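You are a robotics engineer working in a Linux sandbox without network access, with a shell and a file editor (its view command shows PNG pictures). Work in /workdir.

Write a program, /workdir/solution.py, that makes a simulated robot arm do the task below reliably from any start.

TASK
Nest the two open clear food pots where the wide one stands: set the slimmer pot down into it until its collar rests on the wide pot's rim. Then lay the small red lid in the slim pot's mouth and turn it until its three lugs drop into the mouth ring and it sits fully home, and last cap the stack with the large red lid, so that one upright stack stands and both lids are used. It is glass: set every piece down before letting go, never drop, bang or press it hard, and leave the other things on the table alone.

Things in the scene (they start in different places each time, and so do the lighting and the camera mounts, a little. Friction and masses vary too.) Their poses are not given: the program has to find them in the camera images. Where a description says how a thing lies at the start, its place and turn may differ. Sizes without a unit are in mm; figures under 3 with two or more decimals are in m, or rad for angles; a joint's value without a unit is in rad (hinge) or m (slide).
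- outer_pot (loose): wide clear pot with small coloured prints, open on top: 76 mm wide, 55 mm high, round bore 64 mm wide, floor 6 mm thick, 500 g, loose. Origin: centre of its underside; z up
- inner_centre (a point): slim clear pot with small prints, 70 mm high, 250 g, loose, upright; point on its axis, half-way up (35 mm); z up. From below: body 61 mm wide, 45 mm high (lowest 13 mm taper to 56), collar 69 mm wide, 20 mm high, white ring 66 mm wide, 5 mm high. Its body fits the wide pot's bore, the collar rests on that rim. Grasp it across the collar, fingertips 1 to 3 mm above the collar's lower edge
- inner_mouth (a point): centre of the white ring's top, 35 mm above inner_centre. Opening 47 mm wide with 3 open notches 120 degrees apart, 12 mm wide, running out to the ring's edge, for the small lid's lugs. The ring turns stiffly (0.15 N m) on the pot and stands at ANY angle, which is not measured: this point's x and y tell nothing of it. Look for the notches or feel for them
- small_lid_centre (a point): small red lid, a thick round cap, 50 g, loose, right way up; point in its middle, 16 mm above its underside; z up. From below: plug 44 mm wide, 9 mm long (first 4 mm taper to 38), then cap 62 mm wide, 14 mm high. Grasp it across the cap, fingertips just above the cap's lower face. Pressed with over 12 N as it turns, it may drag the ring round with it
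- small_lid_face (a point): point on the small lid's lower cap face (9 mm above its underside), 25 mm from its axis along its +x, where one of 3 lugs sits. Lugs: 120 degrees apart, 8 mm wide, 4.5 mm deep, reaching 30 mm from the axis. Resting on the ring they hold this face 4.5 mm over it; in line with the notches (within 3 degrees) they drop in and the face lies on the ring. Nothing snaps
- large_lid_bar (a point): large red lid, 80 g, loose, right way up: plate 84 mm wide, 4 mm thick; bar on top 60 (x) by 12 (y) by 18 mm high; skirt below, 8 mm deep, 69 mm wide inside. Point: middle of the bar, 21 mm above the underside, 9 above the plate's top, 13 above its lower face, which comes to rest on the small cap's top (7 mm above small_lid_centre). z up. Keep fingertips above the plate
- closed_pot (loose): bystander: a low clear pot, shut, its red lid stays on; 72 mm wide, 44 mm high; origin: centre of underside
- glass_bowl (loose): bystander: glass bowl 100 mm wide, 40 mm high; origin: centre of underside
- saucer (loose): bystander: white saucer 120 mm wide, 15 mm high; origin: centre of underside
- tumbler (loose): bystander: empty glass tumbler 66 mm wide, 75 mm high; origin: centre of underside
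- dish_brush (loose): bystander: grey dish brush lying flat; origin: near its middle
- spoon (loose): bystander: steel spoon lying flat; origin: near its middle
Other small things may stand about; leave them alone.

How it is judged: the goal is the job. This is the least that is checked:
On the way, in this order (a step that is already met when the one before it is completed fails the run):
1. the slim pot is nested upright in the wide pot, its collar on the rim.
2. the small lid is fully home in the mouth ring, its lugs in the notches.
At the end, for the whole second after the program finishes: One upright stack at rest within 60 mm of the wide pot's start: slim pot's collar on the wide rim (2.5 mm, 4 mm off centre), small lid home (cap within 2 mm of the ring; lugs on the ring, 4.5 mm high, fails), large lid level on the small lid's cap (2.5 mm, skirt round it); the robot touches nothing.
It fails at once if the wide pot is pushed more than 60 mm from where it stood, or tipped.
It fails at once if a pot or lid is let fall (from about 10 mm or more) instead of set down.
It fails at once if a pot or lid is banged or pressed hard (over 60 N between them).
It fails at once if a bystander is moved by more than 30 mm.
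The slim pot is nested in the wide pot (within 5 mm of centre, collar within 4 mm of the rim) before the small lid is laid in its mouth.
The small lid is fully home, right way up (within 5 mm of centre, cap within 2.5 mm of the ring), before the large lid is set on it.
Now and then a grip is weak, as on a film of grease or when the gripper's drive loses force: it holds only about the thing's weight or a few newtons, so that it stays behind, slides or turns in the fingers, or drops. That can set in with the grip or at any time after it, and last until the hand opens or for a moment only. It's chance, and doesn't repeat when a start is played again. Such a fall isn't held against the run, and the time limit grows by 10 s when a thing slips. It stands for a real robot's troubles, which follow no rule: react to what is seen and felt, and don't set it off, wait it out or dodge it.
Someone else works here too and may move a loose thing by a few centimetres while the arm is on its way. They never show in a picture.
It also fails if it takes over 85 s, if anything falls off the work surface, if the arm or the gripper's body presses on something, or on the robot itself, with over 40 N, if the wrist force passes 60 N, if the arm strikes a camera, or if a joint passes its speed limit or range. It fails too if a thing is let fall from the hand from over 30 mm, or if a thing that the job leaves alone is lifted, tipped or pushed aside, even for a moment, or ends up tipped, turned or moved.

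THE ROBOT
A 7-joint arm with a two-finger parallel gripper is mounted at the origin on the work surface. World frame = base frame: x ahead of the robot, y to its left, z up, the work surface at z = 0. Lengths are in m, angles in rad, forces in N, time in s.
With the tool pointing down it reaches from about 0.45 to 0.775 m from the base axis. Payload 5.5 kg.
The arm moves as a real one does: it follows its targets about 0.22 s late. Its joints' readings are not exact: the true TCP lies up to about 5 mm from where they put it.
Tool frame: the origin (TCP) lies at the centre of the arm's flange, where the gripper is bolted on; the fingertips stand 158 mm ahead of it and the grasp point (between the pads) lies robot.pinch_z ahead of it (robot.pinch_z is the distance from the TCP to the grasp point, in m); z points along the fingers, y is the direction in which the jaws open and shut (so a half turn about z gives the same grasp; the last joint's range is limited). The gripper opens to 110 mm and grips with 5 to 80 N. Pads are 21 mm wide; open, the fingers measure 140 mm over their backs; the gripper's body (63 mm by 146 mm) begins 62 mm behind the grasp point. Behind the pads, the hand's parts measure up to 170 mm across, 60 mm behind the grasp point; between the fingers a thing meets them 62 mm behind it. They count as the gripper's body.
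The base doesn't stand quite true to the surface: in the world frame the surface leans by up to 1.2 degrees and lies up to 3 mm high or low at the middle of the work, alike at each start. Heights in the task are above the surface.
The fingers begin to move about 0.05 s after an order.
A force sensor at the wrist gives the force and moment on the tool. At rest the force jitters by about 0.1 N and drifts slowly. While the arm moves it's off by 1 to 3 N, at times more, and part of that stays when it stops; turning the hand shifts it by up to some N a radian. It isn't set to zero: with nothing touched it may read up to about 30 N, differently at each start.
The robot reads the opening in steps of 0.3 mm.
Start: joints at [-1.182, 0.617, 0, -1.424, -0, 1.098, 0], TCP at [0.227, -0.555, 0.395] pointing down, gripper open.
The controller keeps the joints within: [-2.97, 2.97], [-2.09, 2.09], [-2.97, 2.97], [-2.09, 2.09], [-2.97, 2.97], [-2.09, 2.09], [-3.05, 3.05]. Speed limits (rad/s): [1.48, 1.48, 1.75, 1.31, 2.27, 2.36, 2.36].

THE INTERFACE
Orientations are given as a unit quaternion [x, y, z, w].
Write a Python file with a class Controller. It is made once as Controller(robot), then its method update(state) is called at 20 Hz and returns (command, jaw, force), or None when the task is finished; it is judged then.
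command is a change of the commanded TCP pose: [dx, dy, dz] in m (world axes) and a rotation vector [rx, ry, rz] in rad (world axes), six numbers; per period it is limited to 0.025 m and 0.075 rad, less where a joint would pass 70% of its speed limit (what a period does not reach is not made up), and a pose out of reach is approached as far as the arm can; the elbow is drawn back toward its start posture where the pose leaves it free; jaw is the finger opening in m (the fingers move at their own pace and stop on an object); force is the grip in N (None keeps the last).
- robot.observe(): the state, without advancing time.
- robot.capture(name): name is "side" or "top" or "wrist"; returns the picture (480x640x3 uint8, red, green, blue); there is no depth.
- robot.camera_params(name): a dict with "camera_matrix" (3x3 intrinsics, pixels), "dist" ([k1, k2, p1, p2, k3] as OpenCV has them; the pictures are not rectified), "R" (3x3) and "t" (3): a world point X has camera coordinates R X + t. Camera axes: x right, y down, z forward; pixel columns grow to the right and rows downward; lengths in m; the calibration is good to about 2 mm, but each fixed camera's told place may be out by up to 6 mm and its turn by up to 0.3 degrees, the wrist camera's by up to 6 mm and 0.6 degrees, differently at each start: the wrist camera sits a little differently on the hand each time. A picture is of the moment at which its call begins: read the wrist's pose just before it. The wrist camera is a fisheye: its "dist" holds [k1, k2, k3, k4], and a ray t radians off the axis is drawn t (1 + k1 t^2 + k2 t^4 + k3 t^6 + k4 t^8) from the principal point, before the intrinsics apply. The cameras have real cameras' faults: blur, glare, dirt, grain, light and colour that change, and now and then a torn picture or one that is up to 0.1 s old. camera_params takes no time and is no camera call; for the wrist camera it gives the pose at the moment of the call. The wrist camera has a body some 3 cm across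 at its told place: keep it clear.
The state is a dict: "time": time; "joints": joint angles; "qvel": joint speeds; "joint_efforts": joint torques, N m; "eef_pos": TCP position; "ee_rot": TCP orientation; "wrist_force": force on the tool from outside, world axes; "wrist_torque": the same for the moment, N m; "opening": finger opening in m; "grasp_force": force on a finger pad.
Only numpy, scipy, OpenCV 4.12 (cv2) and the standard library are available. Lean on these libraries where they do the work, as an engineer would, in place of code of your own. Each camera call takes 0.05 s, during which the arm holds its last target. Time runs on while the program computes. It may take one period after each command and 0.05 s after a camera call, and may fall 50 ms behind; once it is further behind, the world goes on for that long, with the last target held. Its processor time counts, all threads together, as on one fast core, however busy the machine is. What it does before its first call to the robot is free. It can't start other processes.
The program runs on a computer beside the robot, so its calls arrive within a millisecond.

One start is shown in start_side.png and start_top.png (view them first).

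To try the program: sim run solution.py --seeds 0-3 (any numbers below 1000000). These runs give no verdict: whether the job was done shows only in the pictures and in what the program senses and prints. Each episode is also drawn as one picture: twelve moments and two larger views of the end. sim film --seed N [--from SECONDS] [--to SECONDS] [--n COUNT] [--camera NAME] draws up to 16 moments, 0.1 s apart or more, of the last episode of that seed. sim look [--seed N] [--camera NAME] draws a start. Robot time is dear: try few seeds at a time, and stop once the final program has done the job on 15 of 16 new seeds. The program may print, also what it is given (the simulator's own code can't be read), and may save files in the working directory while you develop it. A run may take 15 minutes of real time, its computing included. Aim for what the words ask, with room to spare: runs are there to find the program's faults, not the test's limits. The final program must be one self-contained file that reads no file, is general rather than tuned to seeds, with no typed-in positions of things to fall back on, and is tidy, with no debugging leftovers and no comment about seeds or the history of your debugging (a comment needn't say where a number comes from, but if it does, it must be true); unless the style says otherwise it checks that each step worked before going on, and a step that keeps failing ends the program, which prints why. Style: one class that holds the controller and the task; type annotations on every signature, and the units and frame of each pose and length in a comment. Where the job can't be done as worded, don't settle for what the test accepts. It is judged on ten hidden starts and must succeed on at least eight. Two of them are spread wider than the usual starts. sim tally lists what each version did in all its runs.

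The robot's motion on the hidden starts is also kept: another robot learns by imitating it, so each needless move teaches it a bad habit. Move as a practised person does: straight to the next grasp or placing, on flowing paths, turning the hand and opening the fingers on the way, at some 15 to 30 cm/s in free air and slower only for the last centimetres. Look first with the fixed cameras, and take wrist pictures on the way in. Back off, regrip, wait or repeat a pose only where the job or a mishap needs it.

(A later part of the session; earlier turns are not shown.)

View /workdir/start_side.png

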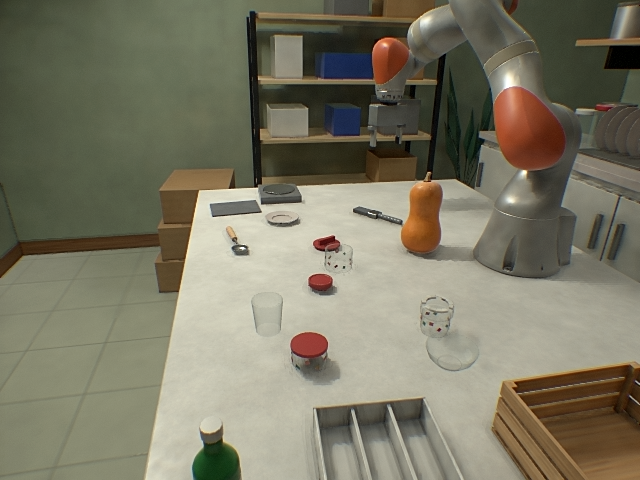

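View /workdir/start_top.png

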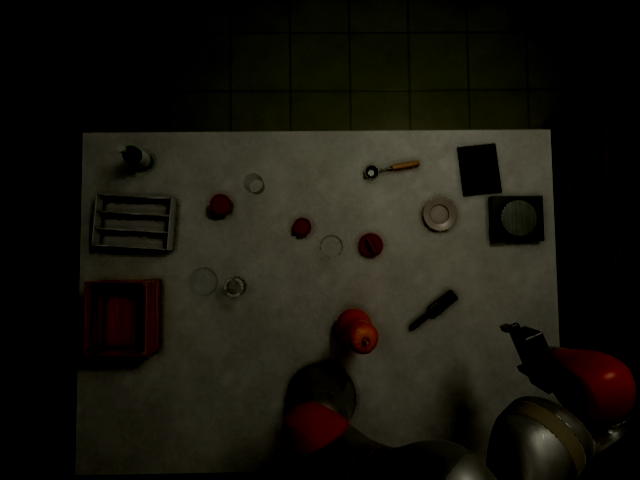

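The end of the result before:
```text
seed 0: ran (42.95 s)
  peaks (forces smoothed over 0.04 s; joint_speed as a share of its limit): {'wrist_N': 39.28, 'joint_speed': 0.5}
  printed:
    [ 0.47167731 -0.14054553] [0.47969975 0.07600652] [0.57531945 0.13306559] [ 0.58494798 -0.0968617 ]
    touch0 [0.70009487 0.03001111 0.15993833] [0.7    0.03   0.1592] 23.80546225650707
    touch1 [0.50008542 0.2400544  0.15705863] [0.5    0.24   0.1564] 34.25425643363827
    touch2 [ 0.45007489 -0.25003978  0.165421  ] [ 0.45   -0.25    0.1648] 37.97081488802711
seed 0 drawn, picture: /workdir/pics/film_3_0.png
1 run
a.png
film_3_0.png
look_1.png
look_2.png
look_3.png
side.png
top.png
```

```bash
cd /workdir; cat > dev/v1.py <<'E'
import pickle,cv2,numpy as np
np.set_printoptions(precision=4,suppress=True,linewidth=200)
log,ims=pickle.load(open('data/p1.pkl','rb'))
print(len(ims),[i[0] for i in ims])
sel=[i[4] for i in ims[9:18]]
cv2.imwrite('pics/a.png',np.vstack([np.hstack(sel[i*3:i*3+3]) for i in range(3)])[...,::-1])
sel=[i[4] for i in ims[3:9]]
cv2.imwrite('pics/b.png',np.vstack([np.hstack(sel[i*3:i*3+3]) for i in range(2)])[...,::-1])
for t in ['touch0','touch2']:
  L=[l for l in log if l['tag']==t]
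  for l in L[:12]+L[-20:]: print(round(l['time'],2),l['cp'][2].round(5),l['eef_pos'][2].round(5),l['wrist_force'],l['wrist_torque'])
L=[l for l in log if l['tag']=='go']
for l in L: print(round(l['time'],2),l['cp'],l['eef_pos'],l['wrist_force'])
E
python3 dev/v1.py
```

View /workdir/pics/a.png

View /workdir/pics/b.png

```text
21 ['', 'go', 'go', 'go', 'go', 'go', 'go', 'go', 'go', 'slim', 'slim', 'wide', 'wide', 'small', 'small', 'large', 'large', 'large', 'touch0', 'touch1', 'touch2']
22.7 0.17 0.18377 [  0.5615   6.0117 -12.4712] [ 0.301  -0.0734 -0.0198]
22.75 0.17 0.17966 [  0.3682   6.1017 -12.5101] [ 0.3158 -0.06   -0.0178]
22.8 0.17 0.17652 [  0.4233   6.2505 -12.8729] [ 0.3231 -0.0762 -0.0159]
22.85 0.17 0.17429 [  0.603    6.1116 -12.6161] [ 0.3127 -0.0589 -0.018 ]
22.9 0.17 0.1728 [  0.4402   6.1448 -12.186 ] [ 0.3146 -0.0724 -0.0042]
22.95 0.17 0.17179 [  0.2673   5.9396 -12.0677] [ 0.3094 -0.0534 -0.0331]
23.0 0.17 0.17115 [  0.2768   5.4869 -11.8142] [ 0.2988 -0.0607 -0.0061]
23.05 0.17 0.17074 [  0.1573   5.4088 -11.5487] [ 0.2968 -0.0626 -0.0107]
23.1 0.17 0.17047 [  0.3646   5.5999 -11.7536] [ 0.2895 -0.0586 -0.0133]
23.15 0.17 0.1703 [  0.4862   5.6148 -11.8991] [ 0.2931 -0.0633 -0.0135]
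23.2 0.1698 0.17019 [  0.2066   5.6659 -11.8048] [ 0.2889 -0.0574 -0.0139]
23.25 0.1696 0.17012 [  0.3676   5.6649 -11.7718] [ 0.313  -0.051  -0.0071]
25.5 0.1606 0.16165 [  0.4438   5.9477 -11.8015] [ 0.2973 -0.0623 -0.0001]
25.55 0.1604 0.16144 [  0.3403   5.586  -11.7273] [ 0.3125 -0.0514 -0.0161]
25.6 0.1602 0.16125 [  0.4969   5.5801 -11.8346] [ 0.3128 -0.0629 -0.0119]
25.65 0.16 0.16106 [  0.4737   5.7683 -11.7166] [ 0.3019 -0.0578 -0.0049]
25.7 0.1598 0.16085 [  0.3126   5.6371 -11.4795] [ 0.3186 -0.0643 -0.0031]
25.75 0.1596 0.16065 [  0.3252   5.7626 -11.399 ] [ 0.3148 -0.0594 -0.0128]
25.8 0.1594 0.16046 [  0.192    5.7417 -11.6192] [ 0.3145 -0.0631 -0.0096]
25.85 0.1592 0.16025 [  0.3509   5.7286 -11.5887] [ 0.3053 -0.0579 -0.0213]
25.9 0.1592 0.16011 [-1.7601  5.9206 -5.1787] [ 0.2352  0.3674 -0.0392]
25.95 0.1592 0.16006 [-3.5113  5.8492 -0.5422] [ 0.1686  0.7553 -0.0385]
26.0 0.1592 0.16002 [-5.183   5.7908  3.6235] [ 0.1229  1.1036 -0.0666]
26.05 0.1592 0.16 [-6.4726  5.769   6.5891] [ 0.0797  1.3624 -0.0885]
26.1 0.1592 0.15998 [-7.3681  5.7064  8.5809] [ 0.0689  1.5323 -0.104 ]
26.15 0.1592 0.15997 [-7.922   5.6184  9.6749] [ 0.0492  1.6582 -0.0873]
26.2 0.1592 0.15996 [-8.3919  5.6391 10.4275] [ 0.0497  1.7263 -0.0995]
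26.25 0.1592 0.15996 [-8.4229  5.758  11.105 ] [ 0.0474  1.7723 -0.0966]
26.3 0.1592 0.15996 [-8.6394  5.7517 11.2416] [ 0.0512  1.8143 -0.1051]
26.35 0.1592 0.15996 [-8.7291  5.7037 11.6193] [ 0.0458  1.8327 -0.0889]
26.4 0.1592 0.15996 [-8.8919  5.7159 11.7741] [ 0.0289  1.8466 -0.0929]
26.45 0.1592 0.15995 [-8.928   5.6906 11.7954] [ 0.0382  1.8506 -0.0947]
38.5 0.17 0.18383 [  0.2281   5.7906 -12.4618] [ 0.3237 -0.0489 -0.0146]
38.55 0.17 0.17979 [  0.1384   5.6975 -12.5958] [ 0.2956 -0.0657 -0.0213]
38.6 0.17 0.17661 [ -0.0018   5.771  -13.3281] [ 0.3044 -0.0526 -0.01  ]
38.65 0.17 0.17436 [  0.3275   6.1211 -12.826 ] [ 0.3191 -0.067  -0.0119]
38.7 0.17 0.17284 [  0.8337   5.8564 -12.4445] [ 0.311  -0.0708 -0.0122]
38.75 0.17 0.17183 [  0.7912   6.0101 -12.3734] [ 0.3131 -0.0681 -0.0009]
38.8 0.17 0.17118 [  0.7228   5.7693 -12.1511] [ 0.2957 -0.0702 -0.0144]
38.85 0.17 0.17075 [  0.551    5.6168 -12.1634] [ 0.2993 -0.0575 -0.004 ]
38.9 0.17 0.17049 [  0.6295   5.6511 -11.8875] [ 0.2977 -0.0611 -0.0211]
38.95 0.17 0.17031 [  0.7784   5.9894 -11.9798] [ 0.313  -0.067  -0.0081]
39.0 0.1698 0.17019 [  0.4569   5.8728 -11.8299] [ 0.3076 -0.0653 -0.0083]
39.05 0.1696 0.17012 [  0.6128   5.9769 -11.6626] [ 0.3282 -0.0532 -0.0135]
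39.9 0.1662 0.16724 [  0.6466   6.1272 -11.6794] [ 0.318  -0.053  -0.0257]
39.95 0.166 0.16705 [  0.5129   6.1149 -11.6444] [ 0.32   -0.0525 -0.0128]
40.0 0.1658 0.16685 [  0.5888   6.1369 -11.7863] [ 0.3121 -0.0634 -0.0124]
40.05 0.1656 0.16665 [  0.3566   6.2    -11.825 ] [ 0.3031 -0.0602 -0.0118]
40.1 0.1654 0.16645 [  0.2669   5.9395 -11.8945] [ 0.3217 -0.0615 -0.008 ]
40.15 0.1652 0.16625 [  0.3174   6.0181 -11.9766] [ 0.3197 -0.0458 -0.0117]
40.2 0.165 0.16604 [  0.5365   6.0629 -11.8261] [ 0.318  -0.0627 -0.0147]
40.25 0.1648 0.16584 [  0.3788   5.7818 -11.8436] [ 0.2983 -0.0592 -0.0116]
40.3 0.1648 0.16565 [-0.2755  6.3887 -7.3152] [ 0.3212  0.0826 -0.0245]
40.35 0.1648 0.16556 [-2.4787  7.6704  3.2231] [ 0.5138  0.5911 -0.0362]
40.4 0.1648 0.16551 [-4.263   8.8748 10.9059] [ 0.6547  0.9605 -0.0613]
40.45 0.1648 0.16548 [-5.7237  9.7207 16.0902] [ 0.7897  1.2502 -0.0637]
40.5 0.1648 0.16546 [-6.566  10.2195 19.6973] [ 0.849   1.4319 -0.0845]
40.55 0.1648 0.16544 [-7.0528 10.5457 21.9775] [ 0.913   1.5581 -0.0883]
40.6 0.1648 0.16544 [-7.5107 11.0102 23.5736] [ 0.9297  1.6332 -0.0824]
40.65 0.1648 0.16543 [-7.8033 11.0106 24.6726] [ 0.9671  1.6733 -0.0974]
40.7 0.1648 0.16543 [-7.8819 11.0595 25.0828] [ 0.9812  1.7121 -0.0927]
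40.75 0.1648 0.16542 [-7.9977 11.0722 25.6555] [ 0.9858  1.7407 -0.0905]
40.8 0.1648 0.16542 [-8.0967 11.1671 25.8459] [ 0.9935  1.7379 -0.0959]
40.85 0.1648 0.16542 [-8.1972 11.3466 25.8828] [ 0.9927  1.7499 -0.0969]
0.0 [ 0.2277 -0.5545  0.395 ] [ 0.2274 -0.555   0.395 ] [  3.7533   7.0649 -11.8243]
0.1 [ 0.2285 -0.5531  0.3948] [ 0.2274 -0.555   0.395 ] [  3.7434   6.9919 -11.7876]
0.15 [ 0.2299 -0.5507  0.3947] [ 0.2274 -0.555   0.395 ] [  3.7024   7.0439 -11.7871]
0.2 [ 0.2318 -0.5475  0.3944] [ 0.2275 -0.5548  0.395 ] [  3.2239   6.8868 -11.8969]
0.25 [ 0.2342 -0.5434  0.394 ] [ 0.2278 -0.5543  0.3949] [  3.2767   6.4455 -11.9546]
0.3 [ 0.2371 -0.5385  0.3936] [ 0.2284 -0.5532  0.3948] [  2.9497   6.1687 -11.6544]
0.4 [ 0.2404 -0.5329  0.3931] [ 0.2307 -0.5494  0.3945] [  3.5323   7.2103 -11.5127]
0.45 [ 0.2441 -0.5266  0.3926] [ 0.2319 -0.5473  0.3943] [  3.3791   6.4661 -11.6479]
0.5 [ 0.2483 -0.5196  0.392 ] [ 0.2335 -0.5447  0.3941] [  3.0775   6.2298 -11.7452]
0.55 [ 0.2528 -0.5119  0.3914] [ 0.2356 -0.5412  0.3938] [  2.9083   6.4123 -12.443 ]
0.6 [ 0.2576 -0.5037  0.3907] [ 0.2381 -0.5369  0.3935] [  2.6681   6.093  -11.9082]
0.65 [ 0.2628 -0.4949  0.3899] [ 0.2412 -0.5318  0.393 ] [  2.8439   7.0833 -11.5951]
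0.75 [ 0.2683 -0.4855  0.3891] [ 0.2485 -0.5198  0.392 ] [  3.2715   7.6957 -11.5032]
0.8 [ 0.2741 -0.4757  0.3883] [ 0.2518 -0.5142  0.3916] [  2.7935   6.889  -12.1411]
0.85 [ 0.2801 -0.4655  0.3875] [ 0.2552 -0.5083  0.3911] [  3.0333   5.5844 -11.7082]
0.9 [ 0.2864 -0.4549  0.3866] [ 0.2593 -0.5015  0.3905] [  2.4056   5.9683 -12.0573]
0.95 [ 0.2929 -0.4439  0.3856] [ 0.2639 -0.4939  0.3898] [  2.3474   5.7712 -12.2636]
1.0 [ 0.2996 -0.4325  0.3847] [ 0.269  -0.4854  0.3891] [  2.8275   6.6292 -12.4375]
1.1 [ 0.3064 -0.421   0.3837] [ 0.2799 -0.4672  0.3876] [  4.2816   8.7934 -12.2711]
1.15 [ 0.3134 -0.4091  0.3827] [ 0.2846 -0.4592  0.3869] [  3.213    6.8346 -11.9299]
1.2 [ 0.3205 -0.3971  0.3817] [ 0.2894 -0.451   0.3862] [  3.0568   6.9783 -12.2117]
1.25 [ 0.3276 -0.3849  0.3806] [ 0.2948 -0.442   0.3855] [  2.1007   6.2535 -11.7064]
1.3 [ 0.3349 -0.3726  0.3796] [ 0.3007 -0.4322  0.3846] [  1.4584   6.3742 -12.0266]
1.35 [ 0.3422 -0.3602  0.3786] [ 0.307  -0.4217  0.3837] [  2.0249   7.1683 -12.9315]
1.45 [ 0.3495 -0.3478  0.3775] [ 0.32   -0.4     0.3819] [  3.9185   8.3162 -12.2185]
1.5 [ 0.3568 -0.3354  0.3765] [ 0.3254 -0.3906  0.3811] [  2.6207   7.8644 -11.9673]
1.55 [ 0.3641 -0.323   0.3754] [ 0.3309 -0.3812  0.3803] [  1.8586   6.9176 -11.7481]
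1.6 [ 0.3714 -0.3107  0.3744] [ 0.3368 -0.3712  0.3795] [  2.0535   7.2271 -11.8121]
1.65 [ 0.3786 -0.2985  0.3733] [ 0.3432 -0.3605  0.3786] [  2.3488   7.2712 -11.3952]
1.7 [ 0.3857 -0.2864  0.3723] [ 0.3499 -0.3493  0.3776] [  1.9603   6.6778 -11.9376]
1.8 [ 0.3927 -0.2746  0.3713] [ 0.3634 -0.3266  0.3757] [  3.0981   9.3896 -12.3622]
1.85 [ 0.3995 -0.263   0.3703] [ 0.3689 -0.317   0.3749] [  2.6051   6.8534 -12.3071]
1.9 [ 0.4062 -0.2517  0.3694] [ 0.3743 -0.3076  0.3741] [  2.0055   6.147  -11.8563]
1.95 [ 0.4126 -0.2407  0.3685] [ 0.3802 -0.2977  0.3732] [  2.6308   6.5986 -12.3815]
2.0 [ 0.4189 -0.2301  0.3676] [ 0.3863 -0.2873  0.3724] [  1.6022   6.5354 -11.9014]
2.05 [ 0.4249 -0.2198  0.3667] [ 0.3926 -0.2767  0.3714] [  2.7593   6.8067 -11.753 ]
2.15 [ 0.4307 -0.21    0.3659] [ 0.405  -0.2557  0.3697] [  2.4444   9.4799 -12.4475]
2.2 [ 0.4362 -0.2007  0.3651] [ 0.41   -0.2469  0.3689] [  0.7449   6.9586 -11.9323]
2.25 [ 0.4414 -0.1919  0.3643] [ 0.4148 -0.2386  0.3682] [  1.5559   6.4506 -11.3312]
2.3 [ 0.4463 -0.1837  0.3636] [ 0.4198 -0.23    0.3675] [  1.2644   7.3168 -11.5312]
2.35 [ 0.4508 -0.176   0.363 ] [ 0.425  -0.2212  0.3668] [  1.5621   6.5624 -12.356 ]
2.4 [ 0.4549 -0.169   0.3624] [ 0.4302 -0.2124  0.366 ] [  1.5061   6.8005 -12.5282]
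2.5 [ 0.4587 -0.1626  0.3619] [ 0.4399 -0.1957  0.3646] [  2.07     8.2434 -12.418 ]
2.55 [ 0.462  -0.157   0.3614] [ 0.4437 -0.189   0.3641] [  1.473    6.9359 -12.0525]
2.6 [ 0.4648 -0.1522  0.361 ] [ 0.4473 -0.1828  0.3635] [  1.0145   6.172  -12.167 ]
2.65 [ 0.4672 -0.1481  0.3606] [ 0.4509 -0.1767  0.363 ] [  1.4966   6.6329 -11.9873]
2.7 [ 0.4691 -0.1448  0.3604] [ 0.4543 -0.1707  0.3625] [  1.2364   7.2288 -12.6113]
2.75 [ 0.4705 -0.1425  0.3602] [ 0.4576 -0.1651  0.3621] [  1.6405   7.4036 -12.5053]
2.85 [ 0.4714 -0.141   0.36  ] [ 0.4632 -0.1554  0.3613] [  1.8183   6.9646 -11.7775]
2.9 [ 0.4717 -0.1405  0.36  ] [ 0.4653 -0.1518  0.3609] [  1.7536   6.711  -11.8051]
```

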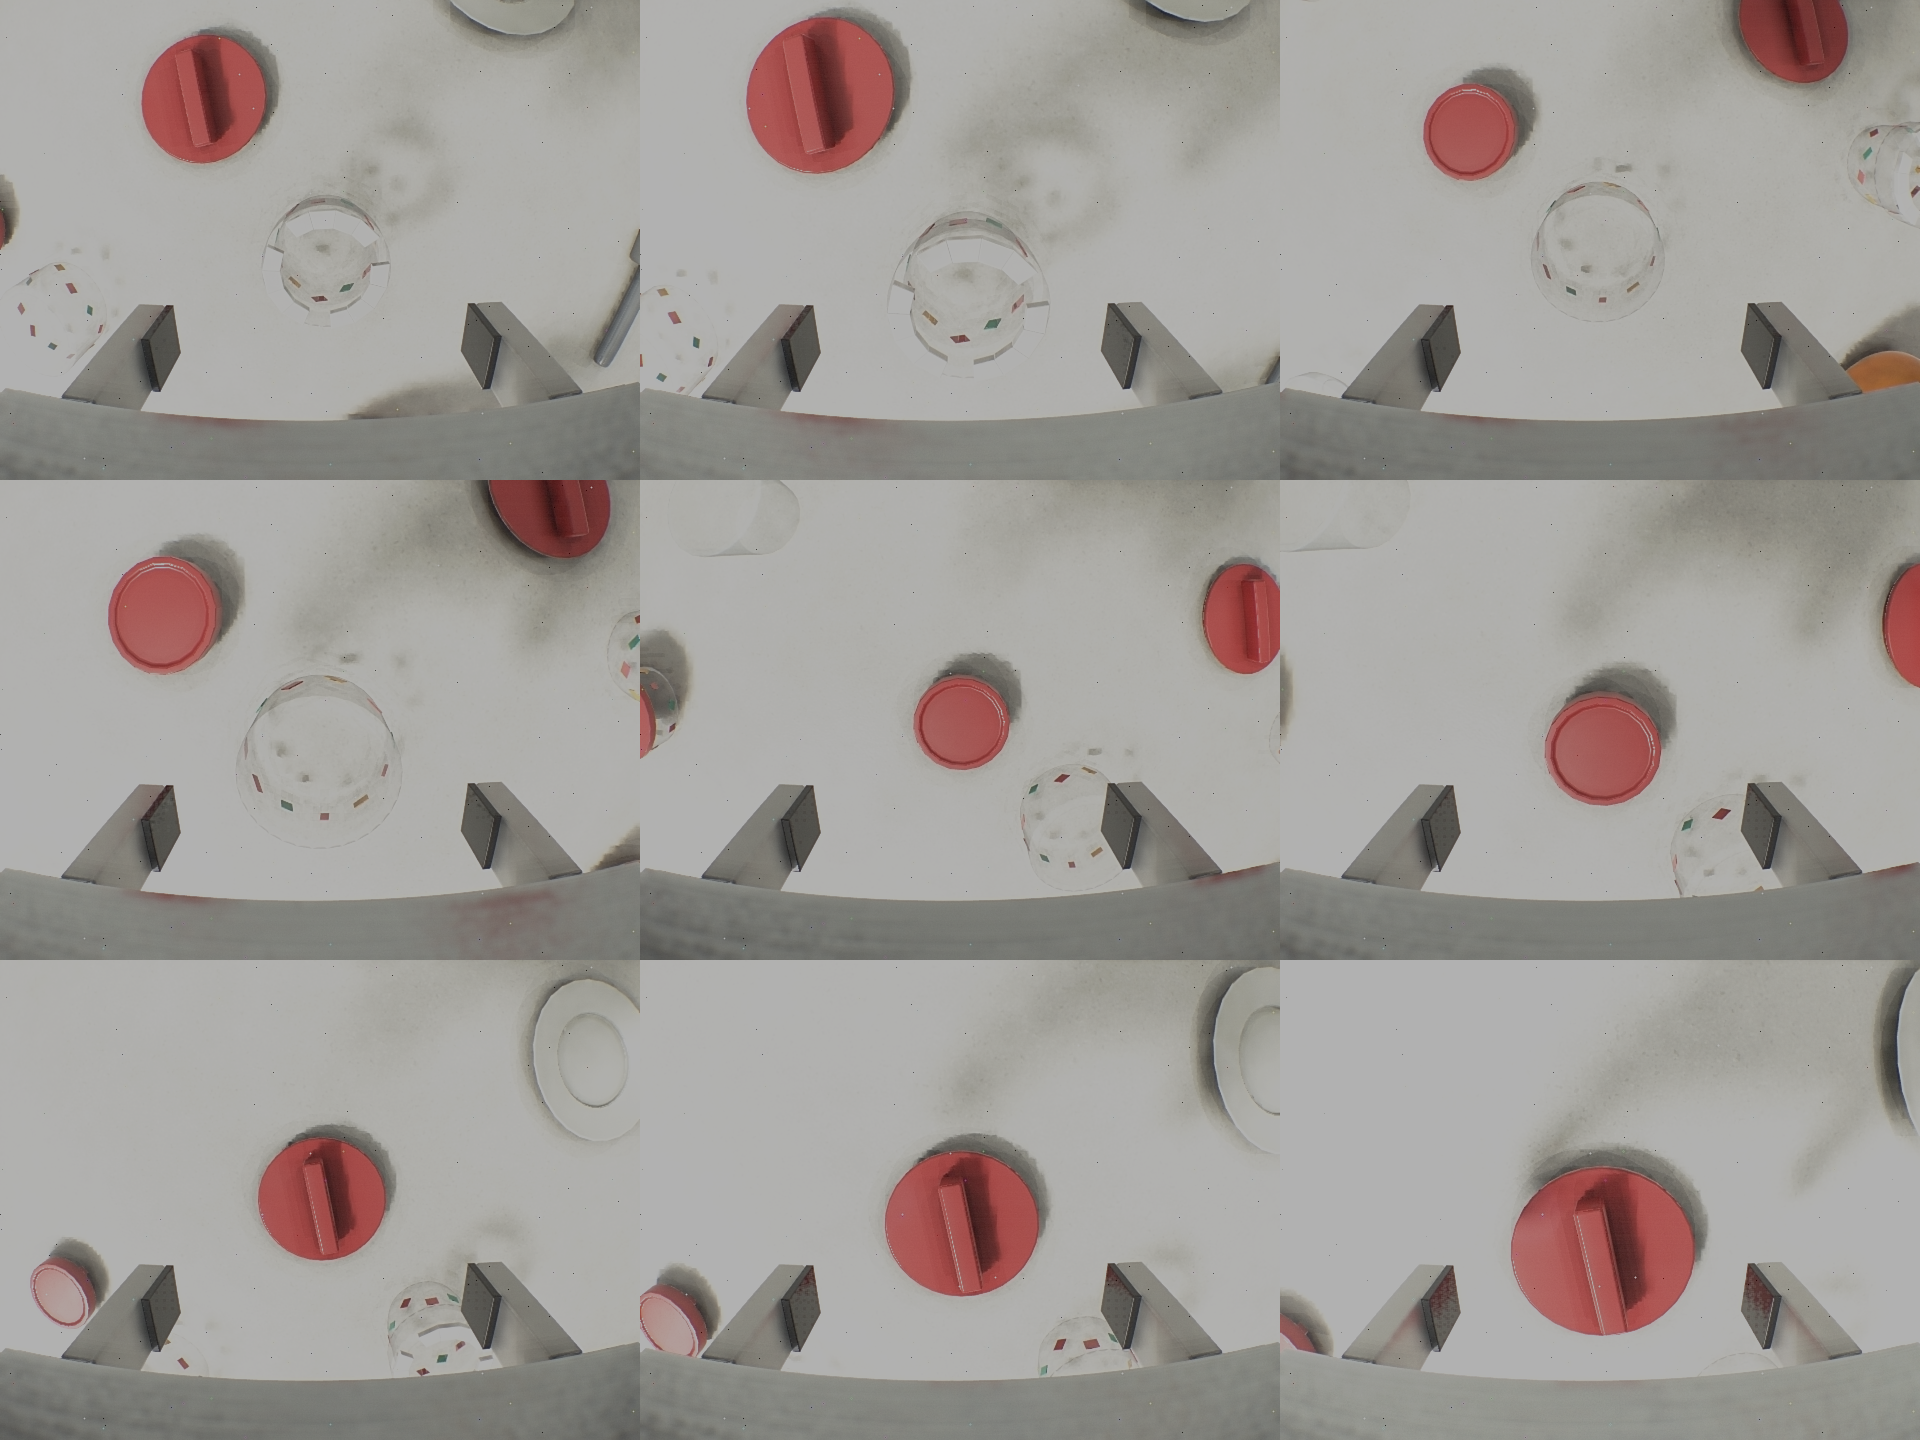

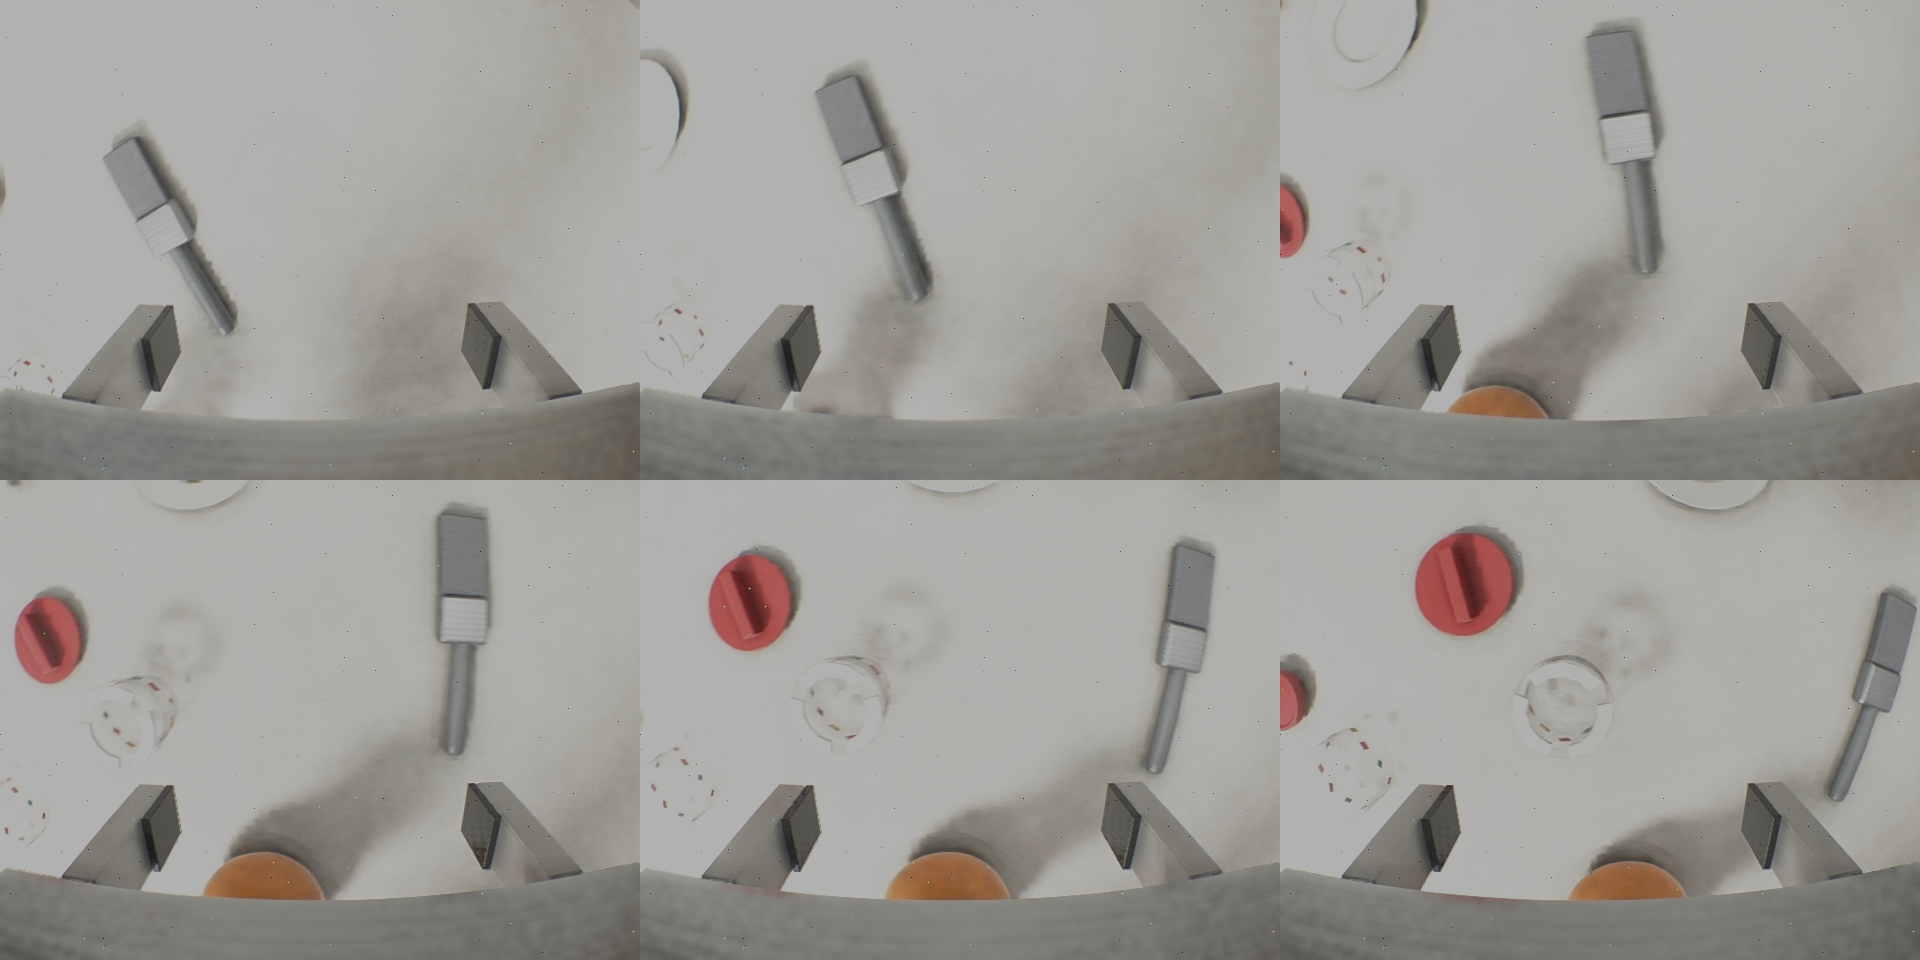

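```bash
cd /workdir; cat > dev/v2.py <<'E'
import pickle,cv2,numpy as np
log,ims=pickle.load(open('data/p1.pkl','rb'))
def z(im,x,y,r=105):
    c=im[y-r:y+r,x-r:x+r].astype(np.float32); c=np.clip((c-90)*2.6,0,255).astype(np.uint8)
    return cv2.resize(c,(840,840),interpolation=cv2.INTER_CUBIC)
a=np.vstack([np.hstack([z(ims[10][4],325,290),z(ims[12][4],320,280)]),np.hstack([z(ims[14][4],322,265,80),z(ims[17][4],322,290)])])
cv2.imwrite('pics/a.png',a[...,::-1])
E
python3 dev/v2.py;  for s in $(seq 2 17); do for c in wrist; do f=$(sim look --seed $s --camera $c | sed 's/picture: //'); mv $f looks/${c}_$s.png; done; done
python3 - <<'E'
import cv2,numpy as np
ims=[cv2.resize(cv2.imread(f'looks/wrist_{s}.png'),None,fx=.75,fy=.75,interpolation=cv2.INTER_AREA) for s in range(2,18)]
cv2.imwrite(f'pics/b.png',np.vstack([np.hstack(ims[i*4:i*4+4]) for i in range(4)]))
E
```

View /workdir/pics/a.png

View /workdir/pics/b.png

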